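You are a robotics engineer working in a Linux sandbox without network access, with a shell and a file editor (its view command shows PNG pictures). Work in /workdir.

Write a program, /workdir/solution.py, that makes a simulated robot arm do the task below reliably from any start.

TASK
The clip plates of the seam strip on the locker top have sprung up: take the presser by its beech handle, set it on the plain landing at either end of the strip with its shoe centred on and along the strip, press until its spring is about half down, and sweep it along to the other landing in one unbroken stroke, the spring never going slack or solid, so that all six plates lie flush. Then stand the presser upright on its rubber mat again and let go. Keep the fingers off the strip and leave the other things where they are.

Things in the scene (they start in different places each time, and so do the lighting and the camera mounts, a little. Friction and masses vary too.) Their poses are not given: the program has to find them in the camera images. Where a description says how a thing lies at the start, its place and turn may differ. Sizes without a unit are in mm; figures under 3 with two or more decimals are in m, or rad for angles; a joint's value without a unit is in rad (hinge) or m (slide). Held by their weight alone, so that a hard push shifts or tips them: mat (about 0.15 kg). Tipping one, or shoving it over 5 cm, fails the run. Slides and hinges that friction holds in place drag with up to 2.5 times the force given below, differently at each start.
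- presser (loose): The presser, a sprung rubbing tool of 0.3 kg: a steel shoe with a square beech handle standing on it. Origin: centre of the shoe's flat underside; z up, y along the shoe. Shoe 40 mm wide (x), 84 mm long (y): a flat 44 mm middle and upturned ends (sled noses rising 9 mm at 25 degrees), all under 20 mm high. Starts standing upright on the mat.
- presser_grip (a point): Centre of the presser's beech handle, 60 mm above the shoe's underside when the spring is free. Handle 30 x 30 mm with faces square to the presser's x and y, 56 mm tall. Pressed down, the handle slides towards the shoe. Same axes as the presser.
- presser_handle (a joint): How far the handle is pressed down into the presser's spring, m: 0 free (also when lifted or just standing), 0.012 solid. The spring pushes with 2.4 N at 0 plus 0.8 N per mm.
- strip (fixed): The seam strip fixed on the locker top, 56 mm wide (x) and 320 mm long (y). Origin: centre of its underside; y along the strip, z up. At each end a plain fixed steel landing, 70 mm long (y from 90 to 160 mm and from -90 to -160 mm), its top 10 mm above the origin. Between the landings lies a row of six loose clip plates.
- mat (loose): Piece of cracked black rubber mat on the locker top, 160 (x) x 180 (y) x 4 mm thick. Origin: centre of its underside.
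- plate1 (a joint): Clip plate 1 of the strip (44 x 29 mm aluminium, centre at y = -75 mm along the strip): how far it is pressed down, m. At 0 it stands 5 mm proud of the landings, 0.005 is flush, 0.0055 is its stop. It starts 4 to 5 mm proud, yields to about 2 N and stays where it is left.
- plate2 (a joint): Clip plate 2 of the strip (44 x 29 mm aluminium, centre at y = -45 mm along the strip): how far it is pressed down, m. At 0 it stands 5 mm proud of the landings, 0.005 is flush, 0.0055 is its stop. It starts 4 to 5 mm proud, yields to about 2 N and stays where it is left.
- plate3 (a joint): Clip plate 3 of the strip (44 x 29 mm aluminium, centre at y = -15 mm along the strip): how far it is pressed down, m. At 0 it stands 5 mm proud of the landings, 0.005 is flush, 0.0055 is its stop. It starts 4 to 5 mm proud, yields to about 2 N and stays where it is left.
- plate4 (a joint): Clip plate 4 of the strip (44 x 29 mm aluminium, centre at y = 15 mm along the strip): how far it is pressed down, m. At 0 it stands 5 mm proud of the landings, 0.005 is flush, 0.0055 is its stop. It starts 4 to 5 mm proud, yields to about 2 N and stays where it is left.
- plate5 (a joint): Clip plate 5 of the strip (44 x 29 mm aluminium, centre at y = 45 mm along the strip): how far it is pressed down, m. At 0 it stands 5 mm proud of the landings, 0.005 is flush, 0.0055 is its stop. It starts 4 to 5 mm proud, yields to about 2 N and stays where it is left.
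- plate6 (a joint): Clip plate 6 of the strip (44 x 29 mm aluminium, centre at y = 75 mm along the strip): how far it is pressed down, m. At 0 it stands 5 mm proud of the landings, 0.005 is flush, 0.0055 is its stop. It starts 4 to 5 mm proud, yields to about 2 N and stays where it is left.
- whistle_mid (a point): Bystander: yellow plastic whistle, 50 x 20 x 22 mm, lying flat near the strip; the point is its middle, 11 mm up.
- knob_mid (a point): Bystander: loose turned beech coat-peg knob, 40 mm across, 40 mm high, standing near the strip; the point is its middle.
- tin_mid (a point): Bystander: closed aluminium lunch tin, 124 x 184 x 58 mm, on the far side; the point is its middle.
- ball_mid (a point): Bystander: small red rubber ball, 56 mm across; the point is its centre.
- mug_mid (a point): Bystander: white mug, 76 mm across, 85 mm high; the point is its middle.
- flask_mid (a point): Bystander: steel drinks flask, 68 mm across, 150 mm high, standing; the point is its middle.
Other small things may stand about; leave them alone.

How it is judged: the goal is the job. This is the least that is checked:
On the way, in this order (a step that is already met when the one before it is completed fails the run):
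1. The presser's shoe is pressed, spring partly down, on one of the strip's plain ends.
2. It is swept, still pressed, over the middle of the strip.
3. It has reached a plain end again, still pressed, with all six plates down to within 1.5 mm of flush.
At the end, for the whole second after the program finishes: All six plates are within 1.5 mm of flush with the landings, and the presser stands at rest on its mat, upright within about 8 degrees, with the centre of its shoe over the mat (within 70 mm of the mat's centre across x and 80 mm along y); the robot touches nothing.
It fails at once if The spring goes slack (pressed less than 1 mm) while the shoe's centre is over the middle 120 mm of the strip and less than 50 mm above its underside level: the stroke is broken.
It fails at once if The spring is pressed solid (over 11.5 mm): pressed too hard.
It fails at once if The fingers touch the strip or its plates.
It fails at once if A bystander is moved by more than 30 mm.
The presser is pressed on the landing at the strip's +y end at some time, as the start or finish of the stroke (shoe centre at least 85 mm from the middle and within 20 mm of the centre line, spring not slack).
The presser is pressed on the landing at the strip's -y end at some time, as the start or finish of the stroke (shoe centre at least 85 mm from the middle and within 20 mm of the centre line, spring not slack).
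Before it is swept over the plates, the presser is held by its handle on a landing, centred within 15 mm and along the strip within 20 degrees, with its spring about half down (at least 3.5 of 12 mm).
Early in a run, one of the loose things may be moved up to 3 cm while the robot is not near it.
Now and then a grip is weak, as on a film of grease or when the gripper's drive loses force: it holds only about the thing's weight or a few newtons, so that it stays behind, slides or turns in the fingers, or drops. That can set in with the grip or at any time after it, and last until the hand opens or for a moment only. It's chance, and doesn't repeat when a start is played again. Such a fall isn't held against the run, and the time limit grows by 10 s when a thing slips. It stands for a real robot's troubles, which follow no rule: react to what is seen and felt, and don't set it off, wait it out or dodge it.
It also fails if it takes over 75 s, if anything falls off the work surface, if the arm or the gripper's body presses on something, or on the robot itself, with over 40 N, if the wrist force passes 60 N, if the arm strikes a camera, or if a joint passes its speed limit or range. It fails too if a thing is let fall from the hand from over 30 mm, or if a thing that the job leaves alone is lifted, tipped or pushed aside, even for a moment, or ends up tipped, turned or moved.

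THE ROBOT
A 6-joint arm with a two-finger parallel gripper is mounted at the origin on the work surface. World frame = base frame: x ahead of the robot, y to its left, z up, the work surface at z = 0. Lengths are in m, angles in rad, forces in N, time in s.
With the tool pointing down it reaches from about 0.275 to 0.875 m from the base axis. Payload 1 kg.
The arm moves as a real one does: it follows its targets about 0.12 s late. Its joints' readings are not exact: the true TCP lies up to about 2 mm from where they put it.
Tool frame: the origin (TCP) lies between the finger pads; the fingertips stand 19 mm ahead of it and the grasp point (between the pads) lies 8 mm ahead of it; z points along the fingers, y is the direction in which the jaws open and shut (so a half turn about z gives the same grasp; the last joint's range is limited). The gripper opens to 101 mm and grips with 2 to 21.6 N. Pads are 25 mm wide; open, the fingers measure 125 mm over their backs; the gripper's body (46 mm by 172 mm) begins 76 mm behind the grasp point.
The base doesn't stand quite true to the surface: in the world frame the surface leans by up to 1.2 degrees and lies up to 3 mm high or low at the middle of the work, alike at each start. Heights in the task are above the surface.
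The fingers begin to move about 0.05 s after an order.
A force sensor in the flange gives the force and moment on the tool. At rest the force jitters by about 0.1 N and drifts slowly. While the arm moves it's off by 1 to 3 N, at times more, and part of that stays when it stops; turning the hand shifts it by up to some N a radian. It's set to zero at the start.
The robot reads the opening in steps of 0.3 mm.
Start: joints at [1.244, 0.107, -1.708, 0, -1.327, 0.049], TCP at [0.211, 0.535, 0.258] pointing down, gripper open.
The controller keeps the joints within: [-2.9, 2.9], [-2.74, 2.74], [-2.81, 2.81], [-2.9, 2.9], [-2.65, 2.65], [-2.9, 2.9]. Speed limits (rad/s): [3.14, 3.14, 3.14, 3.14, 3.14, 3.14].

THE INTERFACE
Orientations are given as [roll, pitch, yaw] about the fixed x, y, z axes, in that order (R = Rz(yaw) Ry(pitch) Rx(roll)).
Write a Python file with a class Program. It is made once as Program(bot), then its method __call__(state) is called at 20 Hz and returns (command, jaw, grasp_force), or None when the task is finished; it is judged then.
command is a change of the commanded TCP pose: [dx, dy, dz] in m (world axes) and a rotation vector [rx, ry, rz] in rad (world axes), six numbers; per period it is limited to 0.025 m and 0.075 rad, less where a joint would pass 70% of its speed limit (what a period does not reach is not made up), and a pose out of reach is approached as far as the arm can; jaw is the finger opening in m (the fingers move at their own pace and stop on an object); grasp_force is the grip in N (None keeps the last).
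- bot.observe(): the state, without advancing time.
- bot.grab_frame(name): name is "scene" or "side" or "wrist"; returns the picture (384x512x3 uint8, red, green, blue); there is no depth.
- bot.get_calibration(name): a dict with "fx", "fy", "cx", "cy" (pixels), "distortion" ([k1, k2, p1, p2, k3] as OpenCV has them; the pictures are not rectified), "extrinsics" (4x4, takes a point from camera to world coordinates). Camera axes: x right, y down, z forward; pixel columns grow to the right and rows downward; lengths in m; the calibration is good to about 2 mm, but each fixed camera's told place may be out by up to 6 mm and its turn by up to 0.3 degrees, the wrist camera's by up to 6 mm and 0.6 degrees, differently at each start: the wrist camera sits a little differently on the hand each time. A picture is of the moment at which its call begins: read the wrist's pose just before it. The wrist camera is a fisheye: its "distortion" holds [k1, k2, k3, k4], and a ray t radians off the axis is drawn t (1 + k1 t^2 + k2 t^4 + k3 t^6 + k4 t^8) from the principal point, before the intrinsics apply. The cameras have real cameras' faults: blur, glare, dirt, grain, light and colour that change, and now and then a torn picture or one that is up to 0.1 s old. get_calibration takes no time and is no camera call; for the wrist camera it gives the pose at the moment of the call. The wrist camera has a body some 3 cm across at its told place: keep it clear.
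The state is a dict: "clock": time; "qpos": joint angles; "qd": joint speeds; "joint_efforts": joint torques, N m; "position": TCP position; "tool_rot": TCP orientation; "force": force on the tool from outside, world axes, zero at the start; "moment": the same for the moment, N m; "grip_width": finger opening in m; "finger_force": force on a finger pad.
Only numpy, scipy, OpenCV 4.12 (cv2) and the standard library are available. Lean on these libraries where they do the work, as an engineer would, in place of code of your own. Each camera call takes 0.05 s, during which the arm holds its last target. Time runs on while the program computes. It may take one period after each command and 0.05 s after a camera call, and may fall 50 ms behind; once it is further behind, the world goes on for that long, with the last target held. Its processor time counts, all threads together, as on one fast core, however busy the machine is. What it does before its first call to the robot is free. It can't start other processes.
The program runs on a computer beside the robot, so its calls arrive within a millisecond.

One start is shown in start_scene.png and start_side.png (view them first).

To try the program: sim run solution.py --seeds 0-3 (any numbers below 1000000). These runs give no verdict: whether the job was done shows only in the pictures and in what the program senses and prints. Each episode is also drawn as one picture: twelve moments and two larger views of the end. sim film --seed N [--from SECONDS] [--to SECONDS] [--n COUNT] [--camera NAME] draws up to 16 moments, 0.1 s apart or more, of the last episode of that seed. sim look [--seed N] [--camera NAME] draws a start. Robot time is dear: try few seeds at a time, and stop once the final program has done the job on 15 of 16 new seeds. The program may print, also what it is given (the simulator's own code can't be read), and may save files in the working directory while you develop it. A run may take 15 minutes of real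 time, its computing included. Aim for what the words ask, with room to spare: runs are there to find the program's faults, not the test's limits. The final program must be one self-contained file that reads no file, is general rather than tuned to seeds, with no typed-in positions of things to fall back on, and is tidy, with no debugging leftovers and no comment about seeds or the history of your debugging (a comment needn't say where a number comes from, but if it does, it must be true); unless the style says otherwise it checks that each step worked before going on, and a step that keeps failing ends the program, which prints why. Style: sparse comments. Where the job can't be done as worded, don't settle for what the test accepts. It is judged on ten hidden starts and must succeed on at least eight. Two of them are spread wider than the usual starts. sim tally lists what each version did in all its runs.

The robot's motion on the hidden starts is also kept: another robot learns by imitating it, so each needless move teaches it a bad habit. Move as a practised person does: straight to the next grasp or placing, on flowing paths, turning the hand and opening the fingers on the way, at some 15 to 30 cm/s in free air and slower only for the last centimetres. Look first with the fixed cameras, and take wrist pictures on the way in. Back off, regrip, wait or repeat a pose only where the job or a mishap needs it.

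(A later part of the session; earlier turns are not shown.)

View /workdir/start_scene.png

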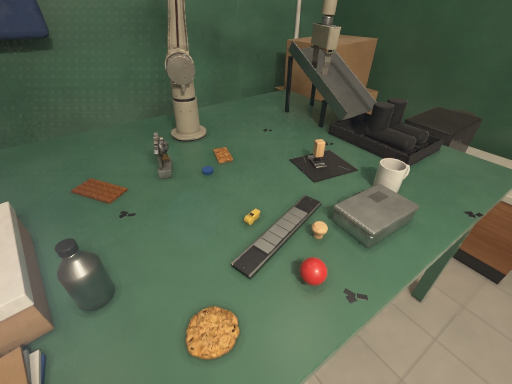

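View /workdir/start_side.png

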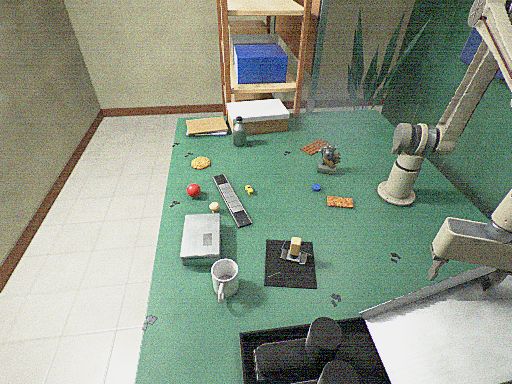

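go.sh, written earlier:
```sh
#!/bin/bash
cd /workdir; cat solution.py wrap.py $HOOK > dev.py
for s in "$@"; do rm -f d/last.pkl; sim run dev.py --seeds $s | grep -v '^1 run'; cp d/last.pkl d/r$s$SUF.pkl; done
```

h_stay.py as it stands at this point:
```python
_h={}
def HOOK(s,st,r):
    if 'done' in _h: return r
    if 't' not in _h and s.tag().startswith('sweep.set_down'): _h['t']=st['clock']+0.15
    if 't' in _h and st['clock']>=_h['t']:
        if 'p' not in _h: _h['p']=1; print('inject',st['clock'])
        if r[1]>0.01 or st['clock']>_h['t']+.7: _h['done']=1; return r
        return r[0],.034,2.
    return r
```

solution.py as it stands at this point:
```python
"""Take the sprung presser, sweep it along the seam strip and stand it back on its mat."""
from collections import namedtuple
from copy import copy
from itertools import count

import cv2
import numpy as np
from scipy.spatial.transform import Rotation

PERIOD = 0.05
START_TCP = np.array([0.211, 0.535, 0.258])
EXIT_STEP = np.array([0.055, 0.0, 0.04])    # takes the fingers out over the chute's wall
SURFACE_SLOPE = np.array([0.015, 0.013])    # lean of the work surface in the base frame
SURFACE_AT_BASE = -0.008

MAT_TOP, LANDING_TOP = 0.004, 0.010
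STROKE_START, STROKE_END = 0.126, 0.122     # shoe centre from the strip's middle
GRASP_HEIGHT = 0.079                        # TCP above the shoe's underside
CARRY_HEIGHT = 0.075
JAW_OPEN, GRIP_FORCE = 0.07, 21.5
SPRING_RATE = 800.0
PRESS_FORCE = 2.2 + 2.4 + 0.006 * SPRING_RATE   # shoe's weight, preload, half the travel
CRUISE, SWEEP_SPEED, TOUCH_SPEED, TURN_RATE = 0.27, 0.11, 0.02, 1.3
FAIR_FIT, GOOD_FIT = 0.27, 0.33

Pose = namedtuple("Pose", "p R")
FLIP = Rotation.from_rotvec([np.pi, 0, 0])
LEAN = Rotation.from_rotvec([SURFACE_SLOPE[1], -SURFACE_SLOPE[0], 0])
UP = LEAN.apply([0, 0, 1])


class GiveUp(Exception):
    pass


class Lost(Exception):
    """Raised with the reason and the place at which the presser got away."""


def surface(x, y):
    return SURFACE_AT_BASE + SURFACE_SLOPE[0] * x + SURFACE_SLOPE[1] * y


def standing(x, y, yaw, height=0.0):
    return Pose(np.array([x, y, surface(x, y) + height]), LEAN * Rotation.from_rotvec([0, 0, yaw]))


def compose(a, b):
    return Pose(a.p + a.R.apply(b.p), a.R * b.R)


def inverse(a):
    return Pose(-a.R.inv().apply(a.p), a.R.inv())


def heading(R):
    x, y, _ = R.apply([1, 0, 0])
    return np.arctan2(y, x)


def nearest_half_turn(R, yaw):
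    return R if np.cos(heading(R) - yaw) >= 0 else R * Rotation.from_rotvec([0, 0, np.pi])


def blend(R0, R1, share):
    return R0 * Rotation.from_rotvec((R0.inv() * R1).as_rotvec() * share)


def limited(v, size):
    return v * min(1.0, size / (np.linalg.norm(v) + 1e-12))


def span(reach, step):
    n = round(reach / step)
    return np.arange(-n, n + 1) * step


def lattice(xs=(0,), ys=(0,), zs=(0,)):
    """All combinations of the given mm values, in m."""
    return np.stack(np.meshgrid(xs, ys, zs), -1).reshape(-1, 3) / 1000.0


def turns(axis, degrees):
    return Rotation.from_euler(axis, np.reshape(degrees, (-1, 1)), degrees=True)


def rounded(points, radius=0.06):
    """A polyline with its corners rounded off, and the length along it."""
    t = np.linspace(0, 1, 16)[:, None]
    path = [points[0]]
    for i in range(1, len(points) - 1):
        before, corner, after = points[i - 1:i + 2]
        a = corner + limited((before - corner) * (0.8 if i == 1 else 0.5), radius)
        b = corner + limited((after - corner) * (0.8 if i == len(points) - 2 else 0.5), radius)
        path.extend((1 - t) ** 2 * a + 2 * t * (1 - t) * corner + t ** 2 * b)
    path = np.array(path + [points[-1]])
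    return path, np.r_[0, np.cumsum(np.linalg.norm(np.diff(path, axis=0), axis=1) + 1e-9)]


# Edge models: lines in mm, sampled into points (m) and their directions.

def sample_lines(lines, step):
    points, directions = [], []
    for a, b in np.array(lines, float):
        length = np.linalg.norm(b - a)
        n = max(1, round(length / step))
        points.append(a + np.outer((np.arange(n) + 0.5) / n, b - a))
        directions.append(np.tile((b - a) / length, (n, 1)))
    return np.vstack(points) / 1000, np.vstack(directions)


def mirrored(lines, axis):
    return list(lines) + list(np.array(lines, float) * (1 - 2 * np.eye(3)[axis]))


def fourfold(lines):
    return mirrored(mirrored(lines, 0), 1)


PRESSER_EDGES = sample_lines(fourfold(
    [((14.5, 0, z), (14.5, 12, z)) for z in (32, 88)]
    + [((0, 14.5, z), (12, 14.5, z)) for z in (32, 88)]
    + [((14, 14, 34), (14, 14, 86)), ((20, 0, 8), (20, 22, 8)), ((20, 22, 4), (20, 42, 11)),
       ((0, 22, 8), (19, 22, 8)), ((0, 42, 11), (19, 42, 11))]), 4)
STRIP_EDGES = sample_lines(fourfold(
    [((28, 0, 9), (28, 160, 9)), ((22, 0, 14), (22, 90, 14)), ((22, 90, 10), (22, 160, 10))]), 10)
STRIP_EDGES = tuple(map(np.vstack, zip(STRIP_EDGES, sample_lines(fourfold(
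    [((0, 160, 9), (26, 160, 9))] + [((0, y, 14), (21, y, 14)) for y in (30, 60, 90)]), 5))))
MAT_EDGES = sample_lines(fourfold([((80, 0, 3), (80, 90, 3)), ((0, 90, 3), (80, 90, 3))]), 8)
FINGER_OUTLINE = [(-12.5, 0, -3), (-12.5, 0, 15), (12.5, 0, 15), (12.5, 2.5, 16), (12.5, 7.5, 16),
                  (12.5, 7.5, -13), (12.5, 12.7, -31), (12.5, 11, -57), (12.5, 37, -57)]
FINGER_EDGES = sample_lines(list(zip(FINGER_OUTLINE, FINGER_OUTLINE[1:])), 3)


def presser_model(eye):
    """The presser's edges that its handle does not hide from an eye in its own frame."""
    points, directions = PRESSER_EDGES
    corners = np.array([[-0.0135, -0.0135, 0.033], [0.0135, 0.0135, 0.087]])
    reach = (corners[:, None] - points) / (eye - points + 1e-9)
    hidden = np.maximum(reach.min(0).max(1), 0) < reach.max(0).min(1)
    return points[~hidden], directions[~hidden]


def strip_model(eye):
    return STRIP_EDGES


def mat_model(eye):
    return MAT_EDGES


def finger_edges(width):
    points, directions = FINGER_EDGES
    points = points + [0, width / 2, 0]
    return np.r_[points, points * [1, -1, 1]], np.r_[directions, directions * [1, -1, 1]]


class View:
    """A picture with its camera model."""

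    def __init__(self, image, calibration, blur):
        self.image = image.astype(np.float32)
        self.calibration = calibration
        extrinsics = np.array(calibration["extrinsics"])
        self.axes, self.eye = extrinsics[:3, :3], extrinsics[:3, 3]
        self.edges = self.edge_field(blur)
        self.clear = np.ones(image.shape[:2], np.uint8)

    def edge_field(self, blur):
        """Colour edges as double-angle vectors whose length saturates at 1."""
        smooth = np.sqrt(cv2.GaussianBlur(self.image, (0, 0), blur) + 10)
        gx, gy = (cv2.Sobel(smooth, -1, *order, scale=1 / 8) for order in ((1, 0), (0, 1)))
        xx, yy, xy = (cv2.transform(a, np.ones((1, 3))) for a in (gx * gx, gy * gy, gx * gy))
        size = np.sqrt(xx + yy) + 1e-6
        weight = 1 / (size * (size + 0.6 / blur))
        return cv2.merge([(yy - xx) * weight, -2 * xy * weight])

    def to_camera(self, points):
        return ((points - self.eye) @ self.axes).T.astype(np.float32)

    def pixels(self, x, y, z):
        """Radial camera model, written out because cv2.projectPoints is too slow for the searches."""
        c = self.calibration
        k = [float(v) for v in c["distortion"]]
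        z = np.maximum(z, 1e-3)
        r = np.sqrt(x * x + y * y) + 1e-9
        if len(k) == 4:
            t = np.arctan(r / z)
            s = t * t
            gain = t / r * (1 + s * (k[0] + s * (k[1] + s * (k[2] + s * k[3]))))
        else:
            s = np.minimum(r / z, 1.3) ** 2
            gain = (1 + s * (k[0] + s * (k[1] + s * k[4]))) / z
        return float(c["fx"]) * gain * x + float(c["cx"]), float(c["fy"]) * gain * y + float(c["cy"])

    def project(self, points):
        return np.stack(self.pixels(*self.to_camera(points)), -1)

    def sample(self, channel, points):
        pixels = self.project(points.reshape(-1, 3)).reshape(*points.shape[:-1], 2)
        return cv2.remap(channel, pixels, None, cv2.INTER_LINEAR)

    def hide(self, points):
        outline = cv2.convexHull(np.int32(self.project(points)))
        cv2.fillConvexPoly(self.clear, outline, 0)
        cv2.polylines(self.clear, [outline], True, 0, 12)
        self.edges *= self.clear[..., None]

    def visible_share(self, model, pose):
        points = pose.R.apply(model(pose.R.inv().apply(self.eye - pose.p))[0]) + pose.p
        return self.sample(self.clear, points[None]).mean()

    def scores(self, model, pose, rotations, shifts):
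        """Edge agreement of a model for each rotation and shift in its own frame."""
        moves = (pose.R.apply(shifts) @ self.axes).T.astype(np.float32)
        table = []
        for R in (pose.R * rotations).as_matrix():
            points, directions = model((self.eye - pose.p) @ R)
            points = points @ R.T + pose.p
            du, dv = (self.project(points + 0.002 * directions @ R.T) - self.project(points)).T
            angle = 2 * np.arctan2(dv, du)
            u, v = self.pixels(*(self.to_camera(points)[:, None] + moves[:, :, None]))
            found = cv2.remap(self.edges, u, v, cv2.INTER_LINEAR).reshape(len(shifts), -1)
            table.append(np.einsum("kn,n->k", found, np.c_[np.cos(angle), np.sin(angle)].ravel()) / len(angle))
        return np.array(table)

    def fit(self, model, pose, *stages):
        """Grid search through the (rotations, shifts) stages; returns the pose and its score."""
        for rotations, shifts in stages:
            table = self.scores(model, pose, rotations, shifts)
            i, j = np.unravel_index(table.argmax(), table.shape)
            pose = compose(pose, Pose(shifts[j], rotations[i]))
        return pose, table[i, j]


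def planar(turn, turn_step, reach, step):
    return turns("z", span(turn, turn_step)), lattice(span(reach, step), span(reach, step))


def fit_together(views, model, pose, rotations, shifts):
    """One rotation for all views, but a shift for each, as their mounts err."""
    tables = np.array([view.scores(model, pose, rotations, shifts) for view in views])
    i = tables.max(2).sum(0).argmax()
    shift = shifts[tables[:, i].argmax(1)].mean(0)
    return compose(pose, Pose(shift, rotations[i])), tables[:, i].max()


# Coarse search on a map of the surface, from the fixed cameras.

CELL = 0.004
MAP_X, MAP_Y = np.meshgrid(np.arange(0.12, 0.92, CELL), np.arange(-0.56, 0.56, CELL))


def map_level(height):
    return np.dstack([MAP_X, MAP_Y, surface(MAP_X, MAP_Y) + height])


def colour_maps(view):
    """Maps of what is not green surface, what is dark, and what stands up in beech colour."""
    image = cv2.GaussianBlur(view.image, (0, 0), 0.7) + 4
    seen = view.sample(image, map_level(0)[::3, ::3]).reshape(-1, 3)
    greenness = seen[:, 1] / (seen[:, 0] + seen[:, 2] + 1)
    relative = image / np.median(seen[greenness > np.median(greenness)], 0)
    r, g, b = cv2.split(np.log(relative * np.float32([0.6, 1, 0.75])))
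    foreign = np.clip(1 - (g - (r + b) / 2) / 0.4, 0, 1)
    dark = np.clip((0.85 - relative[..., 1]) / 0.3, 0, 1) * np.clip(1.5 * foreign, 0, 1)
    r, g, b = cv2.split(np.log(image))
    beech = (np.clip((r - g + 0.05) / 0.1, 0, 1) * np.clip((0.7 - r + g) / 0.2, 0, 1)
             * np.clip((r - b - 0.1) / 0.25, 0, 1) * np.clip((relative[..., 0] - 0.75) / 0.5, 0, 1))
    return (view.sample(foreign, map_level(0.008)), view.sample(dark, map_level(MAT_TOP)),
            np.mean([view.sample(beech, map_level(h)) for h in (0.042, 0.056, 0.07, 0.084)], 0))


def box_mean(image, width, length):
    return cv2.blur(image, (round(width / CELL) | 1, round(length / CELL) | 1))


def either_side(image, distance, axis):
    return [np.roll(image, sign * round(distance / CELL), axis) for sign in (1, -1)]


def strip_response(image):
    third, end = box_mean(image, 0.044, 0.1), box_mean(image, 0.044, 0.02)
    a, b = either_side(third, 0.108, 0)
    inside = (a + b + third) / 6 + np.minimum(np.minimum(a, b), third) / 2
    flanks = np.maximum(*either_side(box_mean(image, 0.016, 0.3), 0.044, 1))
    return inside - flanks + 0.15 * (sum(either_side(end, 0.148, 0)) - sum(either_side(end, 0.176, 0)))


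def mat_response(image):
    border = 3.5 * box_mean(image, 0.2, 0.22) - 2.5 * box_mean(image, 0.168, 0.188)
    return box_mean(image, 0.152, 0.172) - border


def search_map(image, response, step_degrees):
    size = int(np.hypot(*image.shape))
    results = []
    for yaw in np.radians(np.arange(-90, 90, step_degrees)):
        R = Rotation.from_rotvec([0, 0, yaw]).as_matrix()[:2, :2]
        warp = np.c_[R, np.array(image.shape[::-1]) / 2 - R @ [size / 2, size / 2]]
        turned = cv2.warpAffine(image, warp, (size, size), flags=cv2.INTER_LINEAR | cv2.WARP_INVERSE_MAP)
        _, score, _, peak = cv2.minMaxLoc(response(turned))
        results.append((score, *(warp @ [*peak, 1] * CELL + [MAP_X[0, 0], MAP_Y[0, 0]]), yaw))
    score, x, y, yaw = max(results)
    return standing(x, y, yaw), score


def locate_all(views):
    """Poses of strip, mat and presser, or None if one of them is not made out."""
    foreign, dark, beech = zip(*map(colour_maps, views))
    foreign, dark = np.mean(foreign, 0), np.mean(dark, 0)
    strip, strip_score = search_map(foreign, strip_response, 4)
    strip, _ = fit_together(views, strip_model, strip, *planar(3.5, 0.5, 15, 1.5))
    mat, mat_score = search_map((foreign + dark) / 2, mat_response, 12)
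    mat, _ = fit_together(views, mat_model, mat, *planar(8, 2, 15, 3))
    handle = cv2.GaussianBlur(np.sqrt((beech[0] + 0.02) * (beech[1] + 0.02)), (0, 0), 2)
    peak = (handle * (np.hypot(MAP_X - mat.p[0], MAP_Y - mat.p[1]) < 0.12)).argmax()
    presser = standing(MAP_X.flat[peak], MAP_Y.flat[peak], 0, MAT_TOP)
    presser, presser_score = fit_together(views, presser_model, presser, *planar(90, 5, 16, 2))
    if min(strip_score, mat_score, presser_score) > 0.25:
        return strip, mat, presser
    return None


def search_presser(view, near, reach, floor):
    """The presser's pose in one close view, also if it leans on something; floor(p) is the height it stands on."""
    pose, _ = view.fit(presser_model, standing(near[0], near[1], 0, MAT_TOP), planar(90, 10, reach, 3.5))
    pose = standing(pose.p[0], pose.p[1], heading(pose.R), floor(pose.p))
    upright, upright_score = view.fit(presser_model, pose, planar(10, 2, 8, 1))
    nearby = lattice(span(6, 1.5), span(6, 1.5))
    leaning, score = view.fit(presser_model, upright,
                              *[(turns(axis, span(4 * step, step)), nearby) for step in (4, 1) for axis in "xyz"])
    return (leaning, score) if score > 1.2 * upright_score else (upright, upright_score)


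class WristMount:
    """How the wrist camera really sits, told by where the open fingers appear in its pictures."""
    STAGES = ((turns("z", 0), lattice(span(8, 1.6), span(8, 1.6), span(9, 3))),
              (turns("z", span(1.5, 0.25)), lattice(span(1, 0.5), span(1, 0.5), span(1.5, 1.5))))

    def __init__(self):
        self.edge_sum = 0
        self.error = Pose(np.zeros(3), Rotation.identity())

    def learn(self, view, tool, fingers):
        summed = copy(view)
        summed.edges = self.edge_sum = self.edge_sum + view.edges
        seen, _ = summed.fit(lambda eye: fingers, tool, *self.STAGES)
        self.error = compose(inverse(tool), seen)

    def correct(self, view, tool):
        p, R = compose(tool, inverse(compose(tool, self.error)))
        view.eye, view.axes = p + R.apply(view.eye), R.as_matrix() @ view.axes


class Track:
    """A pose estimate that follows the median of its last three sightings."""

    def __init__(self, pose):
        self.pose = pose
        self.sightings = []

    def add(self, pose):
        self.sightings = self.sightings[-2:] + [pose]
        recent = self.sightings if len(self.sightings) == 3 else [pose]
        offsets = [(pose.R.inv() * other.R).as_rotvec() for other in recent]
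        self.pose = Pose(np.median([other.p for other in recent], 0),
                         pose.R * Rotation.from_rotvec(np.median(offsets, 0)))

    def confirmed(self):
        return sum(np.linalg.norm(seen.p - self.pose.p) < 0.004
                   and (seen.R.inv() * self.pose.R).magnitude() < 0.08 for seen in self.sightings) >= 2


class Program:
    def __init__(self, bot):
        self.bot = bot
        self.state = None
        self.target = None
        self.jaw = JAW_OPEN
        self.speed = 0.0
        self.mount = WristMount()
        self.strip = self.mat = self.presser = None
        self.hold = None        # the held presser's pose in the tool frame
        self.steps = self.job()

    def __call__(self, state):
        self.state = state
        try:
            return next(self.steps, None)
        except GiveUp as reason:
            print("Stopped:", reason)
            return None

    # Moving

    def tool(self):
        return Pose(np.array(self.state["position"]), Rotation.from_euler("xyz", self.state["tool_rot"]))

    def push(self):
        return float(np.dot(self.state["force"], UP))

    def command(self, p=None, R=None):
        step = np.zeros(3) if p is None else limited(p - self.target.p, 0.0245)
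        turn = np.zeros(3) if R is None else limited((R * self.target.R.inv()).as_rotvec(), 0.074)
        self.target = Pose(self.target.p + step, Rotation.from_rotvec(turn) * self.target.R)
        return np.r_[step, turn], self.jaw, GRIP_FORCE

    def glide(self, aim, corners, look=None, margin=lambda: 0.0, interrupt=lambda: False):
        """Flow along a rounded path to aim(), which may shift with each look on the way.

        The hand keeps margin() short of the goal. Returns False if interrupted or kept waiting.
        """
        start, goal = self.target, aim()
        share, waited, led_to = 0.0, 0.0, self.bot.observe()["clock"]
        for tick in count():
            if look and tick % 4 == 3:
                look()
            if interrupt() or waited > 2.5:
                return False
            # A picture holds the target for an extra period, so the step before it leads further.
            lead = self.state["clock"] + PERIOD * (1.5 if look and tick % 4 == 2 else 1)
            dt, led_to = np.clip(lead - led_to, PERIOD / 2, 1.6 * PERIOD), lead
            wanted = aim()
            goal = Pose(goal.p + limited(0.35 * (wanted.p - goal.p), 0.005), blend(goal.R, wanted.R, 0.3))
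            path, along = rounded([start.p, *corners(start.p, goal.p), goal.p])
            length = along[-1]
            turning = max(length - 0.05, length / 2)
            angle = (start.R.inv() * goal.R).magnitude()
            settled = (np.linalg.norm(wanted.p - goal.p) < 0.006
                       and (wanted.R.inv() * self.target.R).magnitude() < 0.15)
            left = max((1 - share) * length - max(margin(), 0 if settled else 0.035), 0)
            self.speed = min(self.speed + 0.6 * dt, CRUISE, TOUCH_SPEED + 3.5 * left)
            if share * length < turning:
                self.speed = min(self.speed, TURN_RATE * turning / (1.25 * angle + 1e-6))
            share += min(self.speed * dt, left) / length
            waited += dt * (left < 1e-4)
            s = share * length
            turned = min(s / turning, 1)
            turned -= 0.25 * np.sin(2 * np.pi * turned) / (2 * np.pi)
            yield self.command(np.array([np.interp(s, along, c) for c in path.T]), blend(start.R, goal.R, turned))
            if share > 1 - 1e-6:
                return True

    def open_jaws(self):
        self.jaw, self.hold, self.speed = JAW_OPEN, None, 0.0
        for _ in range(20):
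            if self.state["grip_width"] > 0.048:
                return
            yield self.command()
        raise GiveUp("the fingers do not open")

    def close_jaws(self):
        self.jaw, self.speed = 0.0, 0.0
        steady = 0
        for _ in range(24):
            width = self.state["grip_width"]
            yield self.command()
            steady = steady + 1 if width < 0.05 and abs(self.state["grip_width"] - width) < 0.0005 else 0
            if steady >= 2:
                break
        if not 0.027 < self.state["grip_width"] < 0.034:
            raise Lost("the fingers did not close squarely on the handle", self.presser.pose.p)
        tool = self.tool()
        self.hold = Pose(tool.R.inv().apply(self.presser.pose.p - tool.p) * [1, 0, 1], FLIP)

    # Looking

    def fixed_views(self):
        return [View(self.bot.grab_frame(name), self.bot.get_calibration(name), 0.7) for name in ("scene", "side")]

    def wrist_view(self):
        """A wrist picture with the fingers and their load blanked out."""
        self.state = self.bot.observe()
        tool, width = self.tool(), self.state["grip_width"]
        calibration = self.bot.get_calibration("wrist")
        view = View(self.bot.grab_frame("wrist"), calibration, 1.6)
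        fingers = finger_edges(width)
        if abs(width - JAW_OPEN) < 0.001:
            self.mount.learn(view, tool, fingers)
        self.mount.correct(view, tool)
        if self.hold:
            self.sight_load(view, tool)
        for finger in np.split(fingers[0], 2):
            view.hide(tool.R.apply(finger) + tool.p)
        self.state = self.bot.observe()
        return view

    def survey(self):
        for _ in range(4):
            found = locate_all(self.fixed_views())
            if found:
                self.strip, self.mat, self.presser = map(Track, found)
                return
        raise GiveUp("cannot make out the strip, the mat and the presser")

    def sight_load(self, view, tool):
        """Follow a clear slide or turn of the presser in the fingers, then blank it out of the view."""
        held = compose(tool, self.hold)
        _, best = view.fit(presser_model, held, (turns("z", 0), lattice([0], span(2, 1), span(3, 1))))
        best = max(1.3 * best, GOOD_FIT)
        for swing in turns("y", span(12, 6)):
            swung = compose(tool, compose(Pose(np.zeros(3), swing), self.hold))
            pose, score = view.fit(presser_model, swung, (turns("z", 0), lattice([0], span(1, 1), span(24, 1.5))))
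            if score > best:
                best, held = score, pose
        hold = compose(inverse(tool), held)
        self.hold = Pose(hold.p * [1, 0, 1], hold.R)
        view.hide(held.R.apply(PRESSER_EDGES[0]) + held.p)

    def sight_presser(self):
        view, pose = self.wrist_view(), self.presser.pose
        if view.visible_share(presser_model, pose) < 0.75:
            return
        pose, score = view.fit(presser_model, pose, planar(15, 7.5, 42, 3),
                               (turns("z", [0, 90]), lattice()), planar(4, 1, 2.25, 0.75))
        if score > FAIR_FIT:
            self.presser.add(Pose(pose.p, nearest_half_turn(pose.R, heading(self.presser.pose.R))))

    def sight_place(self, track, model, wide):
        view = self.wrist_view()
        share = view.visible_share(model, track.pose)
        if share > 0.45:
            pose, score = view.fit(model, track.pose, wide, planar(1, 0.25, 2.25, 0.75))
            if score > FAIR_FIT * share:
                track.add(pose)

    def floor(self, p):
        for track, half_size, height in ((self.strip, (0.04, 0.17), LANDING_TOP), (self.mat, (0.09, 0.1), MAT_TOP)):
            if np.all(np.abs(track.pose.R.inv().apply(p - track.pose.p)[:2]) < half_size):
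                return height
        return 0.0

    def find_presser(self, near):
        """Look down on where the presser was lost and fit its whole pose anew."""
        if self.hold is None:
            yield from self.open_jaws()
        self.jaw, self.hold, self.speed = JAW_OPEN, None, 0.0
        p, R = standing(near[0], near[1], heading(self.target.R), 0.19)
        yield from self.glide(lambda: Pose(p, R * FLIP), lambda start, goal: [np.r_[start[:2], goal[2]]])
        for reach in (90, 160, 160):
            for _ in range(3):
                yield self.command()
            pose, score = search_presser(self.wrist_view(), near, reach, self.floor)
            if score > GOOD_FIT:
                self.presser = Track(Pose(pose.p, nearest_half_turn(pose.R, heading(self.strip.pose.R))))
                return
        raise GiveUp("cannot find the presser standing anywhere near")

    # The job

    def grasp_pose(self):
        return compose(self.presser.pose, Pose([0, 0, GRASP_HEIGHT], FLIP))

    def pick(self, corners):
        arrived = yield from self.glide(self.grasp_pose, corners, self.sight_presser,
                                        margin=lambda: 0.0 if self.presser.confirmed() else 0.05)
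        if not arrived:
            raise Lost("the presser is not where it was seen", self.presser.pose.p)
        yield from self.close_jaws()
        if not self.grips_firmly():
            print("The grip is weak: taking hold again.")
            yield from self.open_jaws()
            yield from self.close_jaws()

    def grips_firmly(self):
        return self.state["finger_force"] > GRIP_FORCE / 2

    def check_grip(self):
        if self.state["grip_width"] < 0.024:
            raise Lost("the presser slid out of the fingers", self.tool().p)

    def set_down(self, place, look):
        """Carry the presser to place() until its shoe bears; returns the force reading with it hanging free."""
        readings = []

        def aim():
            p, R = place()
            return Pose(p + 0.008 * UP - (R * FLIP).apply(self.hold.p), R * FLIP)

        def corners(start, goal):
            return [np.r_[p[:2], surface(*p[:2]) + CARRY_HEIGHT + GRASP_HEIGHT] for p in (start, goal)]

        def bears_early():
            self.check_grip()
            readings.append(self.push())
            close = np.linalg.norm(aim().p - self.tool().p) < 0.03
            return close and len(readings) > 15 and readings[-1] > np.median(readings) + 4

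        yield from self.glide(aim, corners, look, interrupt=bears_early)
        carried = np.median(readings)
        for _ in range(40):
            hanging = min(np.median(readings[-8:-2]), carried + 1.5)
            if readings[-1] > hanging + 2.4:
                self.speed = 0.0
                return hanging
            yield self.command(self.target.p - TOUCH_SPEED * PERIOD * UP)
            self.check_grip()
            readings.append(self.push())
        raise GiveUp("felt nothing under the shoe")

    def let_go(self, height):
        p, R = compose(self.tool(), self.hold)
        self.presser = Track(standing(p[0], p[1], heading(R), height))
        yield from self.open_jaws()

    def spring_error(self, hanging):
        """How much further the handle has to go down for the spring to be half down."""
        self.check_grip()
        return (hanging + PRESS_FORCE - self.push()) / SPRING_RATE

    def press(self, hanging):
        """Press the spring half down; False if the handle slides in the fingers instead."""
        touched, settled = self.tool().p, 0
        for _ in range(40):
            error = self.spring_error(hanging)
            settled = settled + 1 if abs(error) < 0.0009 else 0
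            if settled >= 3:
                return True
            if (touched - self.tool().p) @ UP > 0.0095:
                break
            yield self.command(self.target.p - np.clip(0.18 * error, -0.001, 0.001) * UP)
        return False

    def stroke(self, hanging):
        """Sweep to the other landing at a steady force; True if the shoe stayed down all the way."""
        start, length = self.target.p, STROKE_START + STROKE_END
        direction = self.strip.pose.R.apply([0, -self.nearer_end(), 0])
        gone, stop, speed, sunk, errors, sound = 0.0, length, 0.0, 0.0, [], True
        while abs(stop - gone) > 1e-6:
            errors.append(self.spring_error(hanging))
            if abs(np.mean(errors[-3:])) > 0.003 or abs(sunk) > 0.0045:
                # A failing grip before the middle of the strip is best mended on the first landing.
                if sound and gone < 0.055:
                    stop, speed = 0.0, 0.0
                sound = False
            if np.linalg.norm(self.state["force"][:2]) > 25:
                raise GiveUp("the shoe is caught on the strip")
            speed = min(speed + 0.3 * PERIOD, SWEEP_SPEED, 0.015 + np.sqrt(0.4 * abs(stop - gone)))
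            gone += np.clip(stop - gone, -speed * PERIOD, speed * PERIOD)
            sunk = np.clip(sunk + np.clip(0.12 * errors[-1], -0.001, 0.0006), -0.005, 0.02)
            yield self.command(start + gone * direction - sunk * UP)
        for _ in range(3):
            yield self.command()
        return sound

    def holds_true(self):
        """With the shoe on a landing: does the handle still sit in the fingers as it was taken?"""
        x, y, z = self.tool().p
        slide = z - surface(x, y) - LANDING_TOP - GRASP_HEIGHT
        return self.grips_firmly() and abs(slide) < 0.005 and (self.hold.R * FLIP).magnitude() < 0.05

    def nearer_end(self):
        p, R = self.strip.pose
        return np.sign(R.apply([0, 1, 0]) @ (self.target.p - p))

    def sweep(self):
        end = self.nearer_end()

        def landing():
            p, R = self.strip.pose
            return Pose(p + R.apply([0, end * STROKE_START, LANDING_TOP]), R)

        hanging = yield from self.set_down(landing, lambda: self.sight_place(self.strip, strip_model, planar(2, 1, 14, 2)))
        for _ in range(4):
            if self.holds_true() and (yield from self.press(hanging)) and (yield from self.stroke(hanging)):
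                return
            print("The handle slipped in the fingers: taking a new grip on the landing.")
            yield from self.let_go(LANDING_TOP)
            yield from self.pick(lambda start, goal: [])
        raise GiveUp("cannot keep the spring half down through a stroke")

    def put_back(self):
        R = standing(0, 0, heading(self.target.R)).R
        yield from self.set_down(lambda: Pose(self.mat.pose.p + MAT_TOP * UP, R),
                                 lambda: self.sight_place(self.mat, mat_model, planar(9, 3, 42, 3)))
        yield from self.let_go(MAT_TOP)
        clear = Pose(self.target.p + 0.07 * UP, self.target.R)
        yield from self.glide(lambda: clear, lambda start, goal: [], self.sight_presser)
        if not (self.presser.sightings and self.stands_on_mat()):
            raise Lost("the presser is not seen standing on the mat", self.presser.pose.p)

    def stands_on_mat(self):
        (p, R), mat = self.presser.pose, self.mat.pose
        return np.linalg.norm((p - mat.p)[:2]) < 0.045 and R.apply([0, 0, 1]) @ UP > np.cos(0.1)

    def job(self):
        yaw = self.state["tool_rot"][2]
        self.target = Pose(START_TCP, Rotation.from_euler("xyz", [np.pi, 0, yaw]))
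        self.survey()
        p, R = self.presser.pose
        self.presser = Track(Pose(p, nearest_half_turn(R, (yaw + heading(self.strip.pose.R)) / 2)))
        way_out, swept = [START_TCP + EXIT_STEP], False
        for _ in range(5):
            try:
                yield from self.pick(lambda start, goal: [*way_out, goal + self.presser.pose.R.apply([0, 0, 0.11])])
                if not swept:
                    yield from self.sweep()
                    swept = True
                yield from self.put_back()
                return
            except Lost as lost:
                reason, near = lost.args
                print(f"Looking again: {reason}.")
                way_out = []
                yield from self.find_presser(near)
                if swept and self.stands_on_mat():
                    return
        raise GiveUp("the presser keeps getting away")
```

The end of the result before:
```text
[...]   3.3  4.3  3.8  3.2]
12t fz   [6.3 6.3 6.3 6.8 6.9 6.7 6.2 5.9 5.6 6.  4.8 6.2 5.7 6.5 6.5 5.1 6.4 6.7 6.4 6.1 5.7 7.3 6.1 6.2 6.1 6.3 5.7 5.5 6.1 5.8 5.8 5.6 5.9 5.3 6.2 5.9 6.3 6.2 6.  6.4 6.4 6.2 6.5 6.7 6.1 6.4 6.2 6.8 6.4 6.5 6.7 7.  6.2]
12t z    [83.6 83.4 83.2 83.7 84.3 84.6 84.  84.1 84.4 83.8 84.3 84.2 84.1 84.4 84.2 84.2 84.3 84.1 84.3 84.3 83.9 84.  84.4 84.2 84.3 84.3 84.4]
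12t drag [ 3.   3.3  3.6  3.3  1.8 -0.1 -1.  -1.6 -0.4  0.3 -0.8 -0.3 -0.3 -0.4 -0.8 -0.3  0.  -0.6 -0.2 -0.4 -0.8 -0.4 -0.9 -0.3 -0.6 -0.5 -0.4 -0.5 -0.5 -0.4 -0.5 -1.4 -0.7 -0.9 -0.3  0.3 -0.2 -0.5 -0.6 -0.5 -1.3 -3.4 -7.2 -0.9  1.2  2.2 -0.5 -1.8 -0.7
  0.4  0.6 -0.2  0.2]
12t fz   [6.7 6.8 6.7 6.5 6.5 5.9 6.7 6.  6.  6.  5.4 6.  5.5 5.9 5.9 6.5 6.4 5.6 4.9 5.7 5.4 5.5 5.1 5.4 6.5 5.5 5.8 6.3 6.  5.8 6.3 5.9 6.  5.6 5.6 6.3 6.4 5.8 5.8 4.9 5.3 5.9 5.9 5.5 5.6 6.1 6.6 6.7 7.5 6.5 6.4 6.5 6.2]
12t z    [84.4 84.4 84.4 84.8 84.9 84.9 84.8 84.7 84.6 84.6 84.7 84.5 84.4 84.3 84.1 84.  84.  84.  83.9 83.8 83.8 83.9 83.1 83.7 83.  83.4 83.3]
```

```bash
cd /workdir; cat > mo.py <<'E'
import pickle,sys
from solution import *
rows=[]
for f in sys.argv[1:]:
    log,pics,fits=pickle.load(open(f'd/r{f}.pkl','rb'))
    S=sorted(log+[p[2] for p in pics],key=lambda l:l['clock']); t=np.array([l['clock'] for l in S]); k=np.r_[True,np.diff(t)>.02]
    P=np.array([l['position'] for l in S])[k]; Y=np.unwrap(np.array([l['tool_rot'][2] for l in S])[k]); t=t[k]
    v=np.linalg.norm(np.diff(P,axis=0),axis=1)/np.diff(t); w=np.abs(np.diff(Y))/np.diff(t)
    im=np.full((300,1800,3),255,np.uint8)
    for g in (.1,.2,.3): cv2.line(im,(0,int(290-g*700)),(1800,int(290-g*700)),(220,220,220))
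    for a,tt,c in ((v,t[1:],(0,0,255)),(P[:,2],t,(255,0,0)),(w/10,t[1:],(0,160,0))): cv2.polylines(im,[np.int32(np.c_[tt*100,290-a*700])],False,c,1,cv2.LINE_AA)
    rows.append(im); print(f,'cpu max',np.sort([l['cpu'] for l in log])[-6:].round(3))
cv2.imwrite('t.png',np.vstack(rows))
E
python3 mo.py 8t 12t 5 4
```

View /workdir/t.png

```text
8t cpu max [0.072 0.072 0.075 0.076 0.076 0.486]
12t cpu max [0.073 0.074 0.078 0.081 0.082 0.464]
5 cpu max [0.066 0.082 0.089 0.111 0.111 0.564]
4 cpu max [0.081 0.088 0.095 0.103 0.108 0.585]
```

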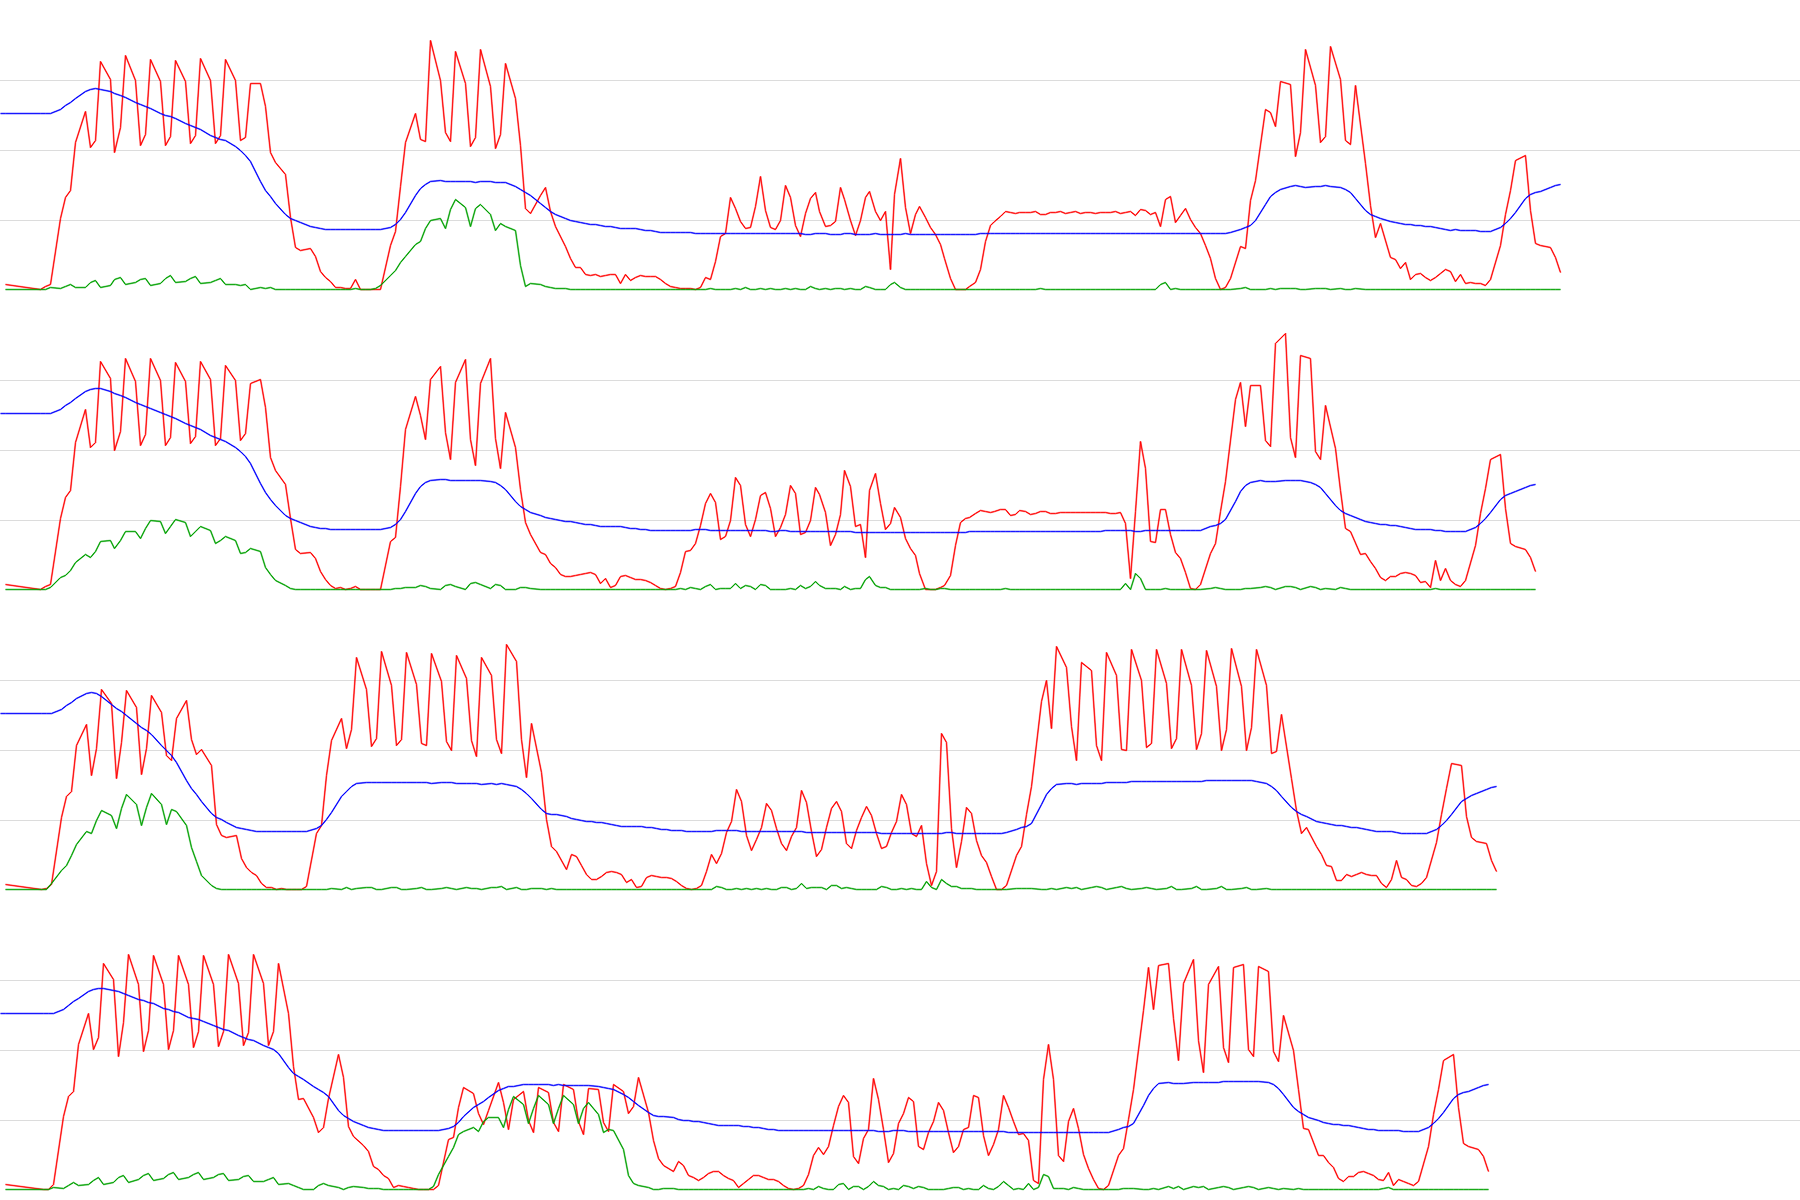

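```bash
cd /workdir; python3 - <<'E'
s=open('solution.py').read()
def rep(a,b):
    global s
    assert s.count(a)==1,a
    s=s.replace(a,b)
a=s.index("    def glide"); b=s.index("    def open_jaws")
s=s[:a]+'''    def glide(self, aim, corners, look=None, margin=lambda: 0.0, interrupt=lambda: False):
        """Flow along a rounded path to aim(), which each look() on the last stretch may shift.

        The hand keeps margin() short of the goal. Returns False if interrupted or kept waiting.
        """
        start, goal = self.target, aim()
        share, speed, waited, beats = 0.0, 0.0, 0.0, 0
        while share < 1 - 1e-6:
            if beats % len(LOOK_RHYTHM) == 1:
                look()
            if interrupt() or waited > 2.5:
                return False
            wanted = aim()
            goal = Pose(goal.p + limited(0.35 * (wanted.p - goal.p), 0.005), blend(goal.R, wanted.R, 0.3))
            path, along = rounded([start.p, *corners(start.p, goal.p), goal.p])
            length = along[-1]
            dt = PERIOD
            if look and (beats or (1 - share) * length < LOOK_RANGE):
                dt *= LOOK_RHYTHM[beats % len(LOOK_RHYTHM)]
                beats += 1

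            settled = (np.linalg.norm(wanted.p - goal.p) < 0.006
                       and (wanted.R.inv() * goal.R).magnitude() < 0.1)
            left = max((1 - share) * length - max(margin(), 0 if settled else 0.035), 0)
            speed = min(speed + 0.6 * dt, CRUISE, TOUCH_SPEED + 3.5 * left)
            turning = max(length - 0.05, length / 2)
            if share * length < turning:
                speed = min(speed, TURN_RATE * turning / ((start.R.inv() * goal.R).magnitude() + 1e-6))
            share += min(speed * dt, left) / length
            waited += dt * (left < 1e-4)

            turned = min(share * length / turning, 1)
            turned -= 0.3 * np.sin(2 * np.pi * turned) / (2 * np.pi)
            place = np.array([np.interp(share * length, along, c) for c in path.T])
            yield self.command(place, blend(start.R, goal.R, turned))
        return True

'''+s[b:]
rep("CRUISE, SWEEP_SPEED, TOUCH_SPEED, TURN_RATE = 0.27, 0.11, 0.02, 1.3\n","""CRUISE, SWEEP_SPEED, TOUCH_SPEED, TURN_RATE = 0.26, 0.11, 0.02, 0.95
LOOK_RANGE = 0.24
LOOK_RHYTHM = (1.75, 1.75, 0.75, 0.75)      # step lengths that make up for the picture after the first
""")
rep("        self.speed = 0.0\n        self.mount","        self.mount")
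s=s.replace("self.jaw, self.hold, self.speed = JAW_OPEN, None, 0.0","self.jaw, self.hold = JAW_OPEN, None")
rep("self.jaw, self.speed = 0.0, 0.0","self.jaw = 0.0")
rep("                self.speed = 0.0\n","")
rep("from itertools import count\n","")
rep("        if self.hold is None:\n            yield from self.open_jaws()","        if self.state[\"grip_width\"] > EMPTY_WIDTH:\n            yield from self.open_jaws()")
rep('if self.state["grip_width"] < 0.024:','if self.state["grip_width"] < EMPTY_WIDTH:')
rep("JAW_OPEN, GRIP_FORCE = 0.07, 21.5","JAW_OPEN, EMPTY_WIDTH, GRIP_FORCE = 0.07, 0.024, 21.5")
open('solution.py','w').write(s)
E
cat > chk.py <<'E'
import pickle,sys
from solution import *
np.set_printoptions(suppress=True,linewidth=250,precision=1)
wall=np.array([[x,y,.113+.6*(.402-x)-d] for x in np.arange(0,.405,.005) for y,d in [(.526,0),(.526,.02)]+[(yy,.045) for yy in np.arange(.53,.72,.02)]])
for f in sys.argv[1:]:
    log,pics,fits=pickle.load(open(f'd/r{f}.pkl','rb'))
    cl=[]
    for l in log[8:]:
        w=l['grip_width']/2; R=Rotation.from_euler('xyz',l['tool_rot'])
        pts=[(a*.0125,b*(w+c),.019) for a in(-1,1) for b in(-1,1) for c in(0,.01)]+[(a*.023,b,-.068) for a in(-1,1) for b in np.linspace(-.086,.086,5)]+[(.096,0,-.114)]
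        cl.append(np.linalg.norm((R.apply(pts)+l['position'])[:,None]-wall,axis=2).min())
    sf=[x for x in fits if x[1]=='strip_model']; S=[l for l in log if 'stroke' in l['tag']]
    if not S: print(f,'no stroke'); continue
    st=standing(*sf[-1][2][:2],sf[-1][3]); fx=locate_all([View(p[4],p[3],.7) for p in pics[:2]])
    loc=lambda l:st.R.inv().apply(l['position']-st.p)
    ret=min([loc(l)[2]-GRASP_HEIGHT for l in log if l['tag'].startswith('put_back') and abs(loc(l)[1])<.065] or [9])
    z=np.array([loc(l)[2] for l in S]); P=[l for l in log if 'press' in l['tag'].split('.')][0]
    comp=(loc(P)[2]-z)*1000
    # independent look at the shoe against the strip at the end of the stroke
    W=[p for p in pics if p[1]=='sweep.set_down']
    g=[l for l in log if 'close' in l['tag']][0]; pf=[x for x in fits if x[1]=='presser_model']
    print(f,'chute %.0f'%(min(cl)*1000),'start',loc(S[0])[:2]*1000,'end',loc(S[-1])[:2]*1000,'wrist-fixed yaw %.1f'%np.degrees(sf[-1][3]-heading(fx[0].R)),'pos',st.R.inv().apply(st.p-fx[0].p)[:2]*1000,'n',len(sf),'spring %.1f..%.1f'%(comp.min(),comp.max()),'return h %.0f'%(ret*1000),'presser moved',(g['position']-fx[2].p)[:2]*1000,'dyaw %.0f'%((np.degrees(g['yaw']-heading(fx[2].R))+90)%180-90),'hold',g['hang'] if g['hang'] is None else g['hang']*1000,'final %.2f'%pf[-1][4],'strip',st.p[:2]*1000,'%.0f'%np.degrees(sf[-1][3]))
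E
./go.sh 20 21 22 23 24 25; python3 chk.py 20 21 22 23 24 25; python3 mo.py 20 21 22 23
```

View /workdir/t.png

```text
seed 20: ran (15.58 s, 0.28 s of it while the program computed)
  peaks (forces smoothed over 0.04 s; joint_speed as a share of its limit): {'wrist_N': 10.14, 'joint_speed': 0.2}
seed 20 drawn, picture: /workdir/pics/film_29_20.png
seed 21: ran (14.86 s, 0.21 s of it while the program computed)
  peaks (forces smoothed over 0.04 s; joint_speed as a share of its limit): {'wrist_N': 9.0, 'joint_speed': 0.39}
seed 21 drawn, picture: /workdir/pics/film_30_21.png
seed 22: ran (15.2 s, 0.3 s of it while the program computed)
  peaks (forces smoothed over 0.04 s; joint_speed as a share of its limit): {'wrist_N': 9.22, 'joint_speed': 0.53}
seed 22 drawn, picture: /workdir/pics/film_31_22.png
seed 23: ran (14.56 s, 0.26 s of it while the program computed)
  peaks (forces smoothed over 0.04 s; joint_speed as a share of its limit): {'wrist_N': 10.1, 'joint_speed': 0.29}
seed 23 drawn, picture: /workdir/pics/film_32_23.png
seed 24: ran (15.46 s, 0.21 s of it while the program computed)
  peaks (forces smoothed over 0.04 s; joint_speed as a share of its limit): {'wrist_N': 11.6, 'joint_speed': 0.34}
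seed 24 drawn, picture: /workdir/pics/film_33_24.png
seed 25: ran (15.17 s, 0.28 s of it while the program computed)
  peaks (forces smoothed over 0.04 s; joint_speed as a share of its limit): {'wrist_N': 8.82, 'joint_speed': 0.37}
seed 25 drawn, picture: /workdir/pics/film_34_25.png
20 chute 19 start [  2.1 125.3] end [   2.3 -121.8] wrist-fixed yaw 1.0 pos [-1.2  2.3] n 5 spring 6.6..7.9 return h 71 presser moved [-3.  -0.1] dyaw 4 hold None final 0.64 strip [ 470.5 -221.1] 1
21 chute 18 start [  3.7 126.4] end [   6.7 -120.1] wrist-fixed yaw 0.2 pos [ 4.9 -7. ] n 7 spring 5.4..6.7 return h 73 presser moved [ 4.9 -8.9] dyaw -0 hold None final 0.55 strip [681.  -44.7] -19
22 chute 21 start [  3.3 129. ] end [   3.8 -117.1] wrist-fixed yaw 1.3 pos [ 5.2 -3.7] n 4 spring 5.7..6.6 return h 74 presser moved [ 3.1 -1.1] dyaw -2 hold None final 0.61 strip [637.8 -27.4] 8
23 chute 18 start [  3.6 127. ] end [   7.  -120.1] wrist-fixed yaw 0.2 pos [ 1.7 -2.2] n 6 spring 5.4..6.7 return h 71 presser moved [ 3.3 -4.6] dyaw -1 hold None final 0.53 strip [ 518.2 -119.5] -17
24 chute 17 start [  2.2 126. ] end [   2.3 -120.9] wrist-fixed yaw -0.0 pos [-2. -4.] n 6 spring 5.2..7.1 return h 74 presser moved [-1.5 -0.5] dyaw 2 hold None final 0.55 strip [ 566.6 -174.1] -0
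25 chute 17 start [  3.9 126. ] end [   4.7 -121.3] wrist-fixed yaw 1.0 pos [2.  1.7] n 7 spring 6.0..7.0 return h 73 presser moved [-0.5 -2.6] dyaw 3 hold None final 0.59 strip [ 612.4 -151.8] -6
20 cpu max [0.063 0.063 0.067 0.07  0.076 0.604]
21 cpu max [0.063 0.063 0.066 0.069 0.074 0.469]
22 cpu max [0.065 0.065 0.069 0.07  0.075 0.574]
23 cpu max [0.068 0.068 0.072 0.073 0.079 0.514]
```

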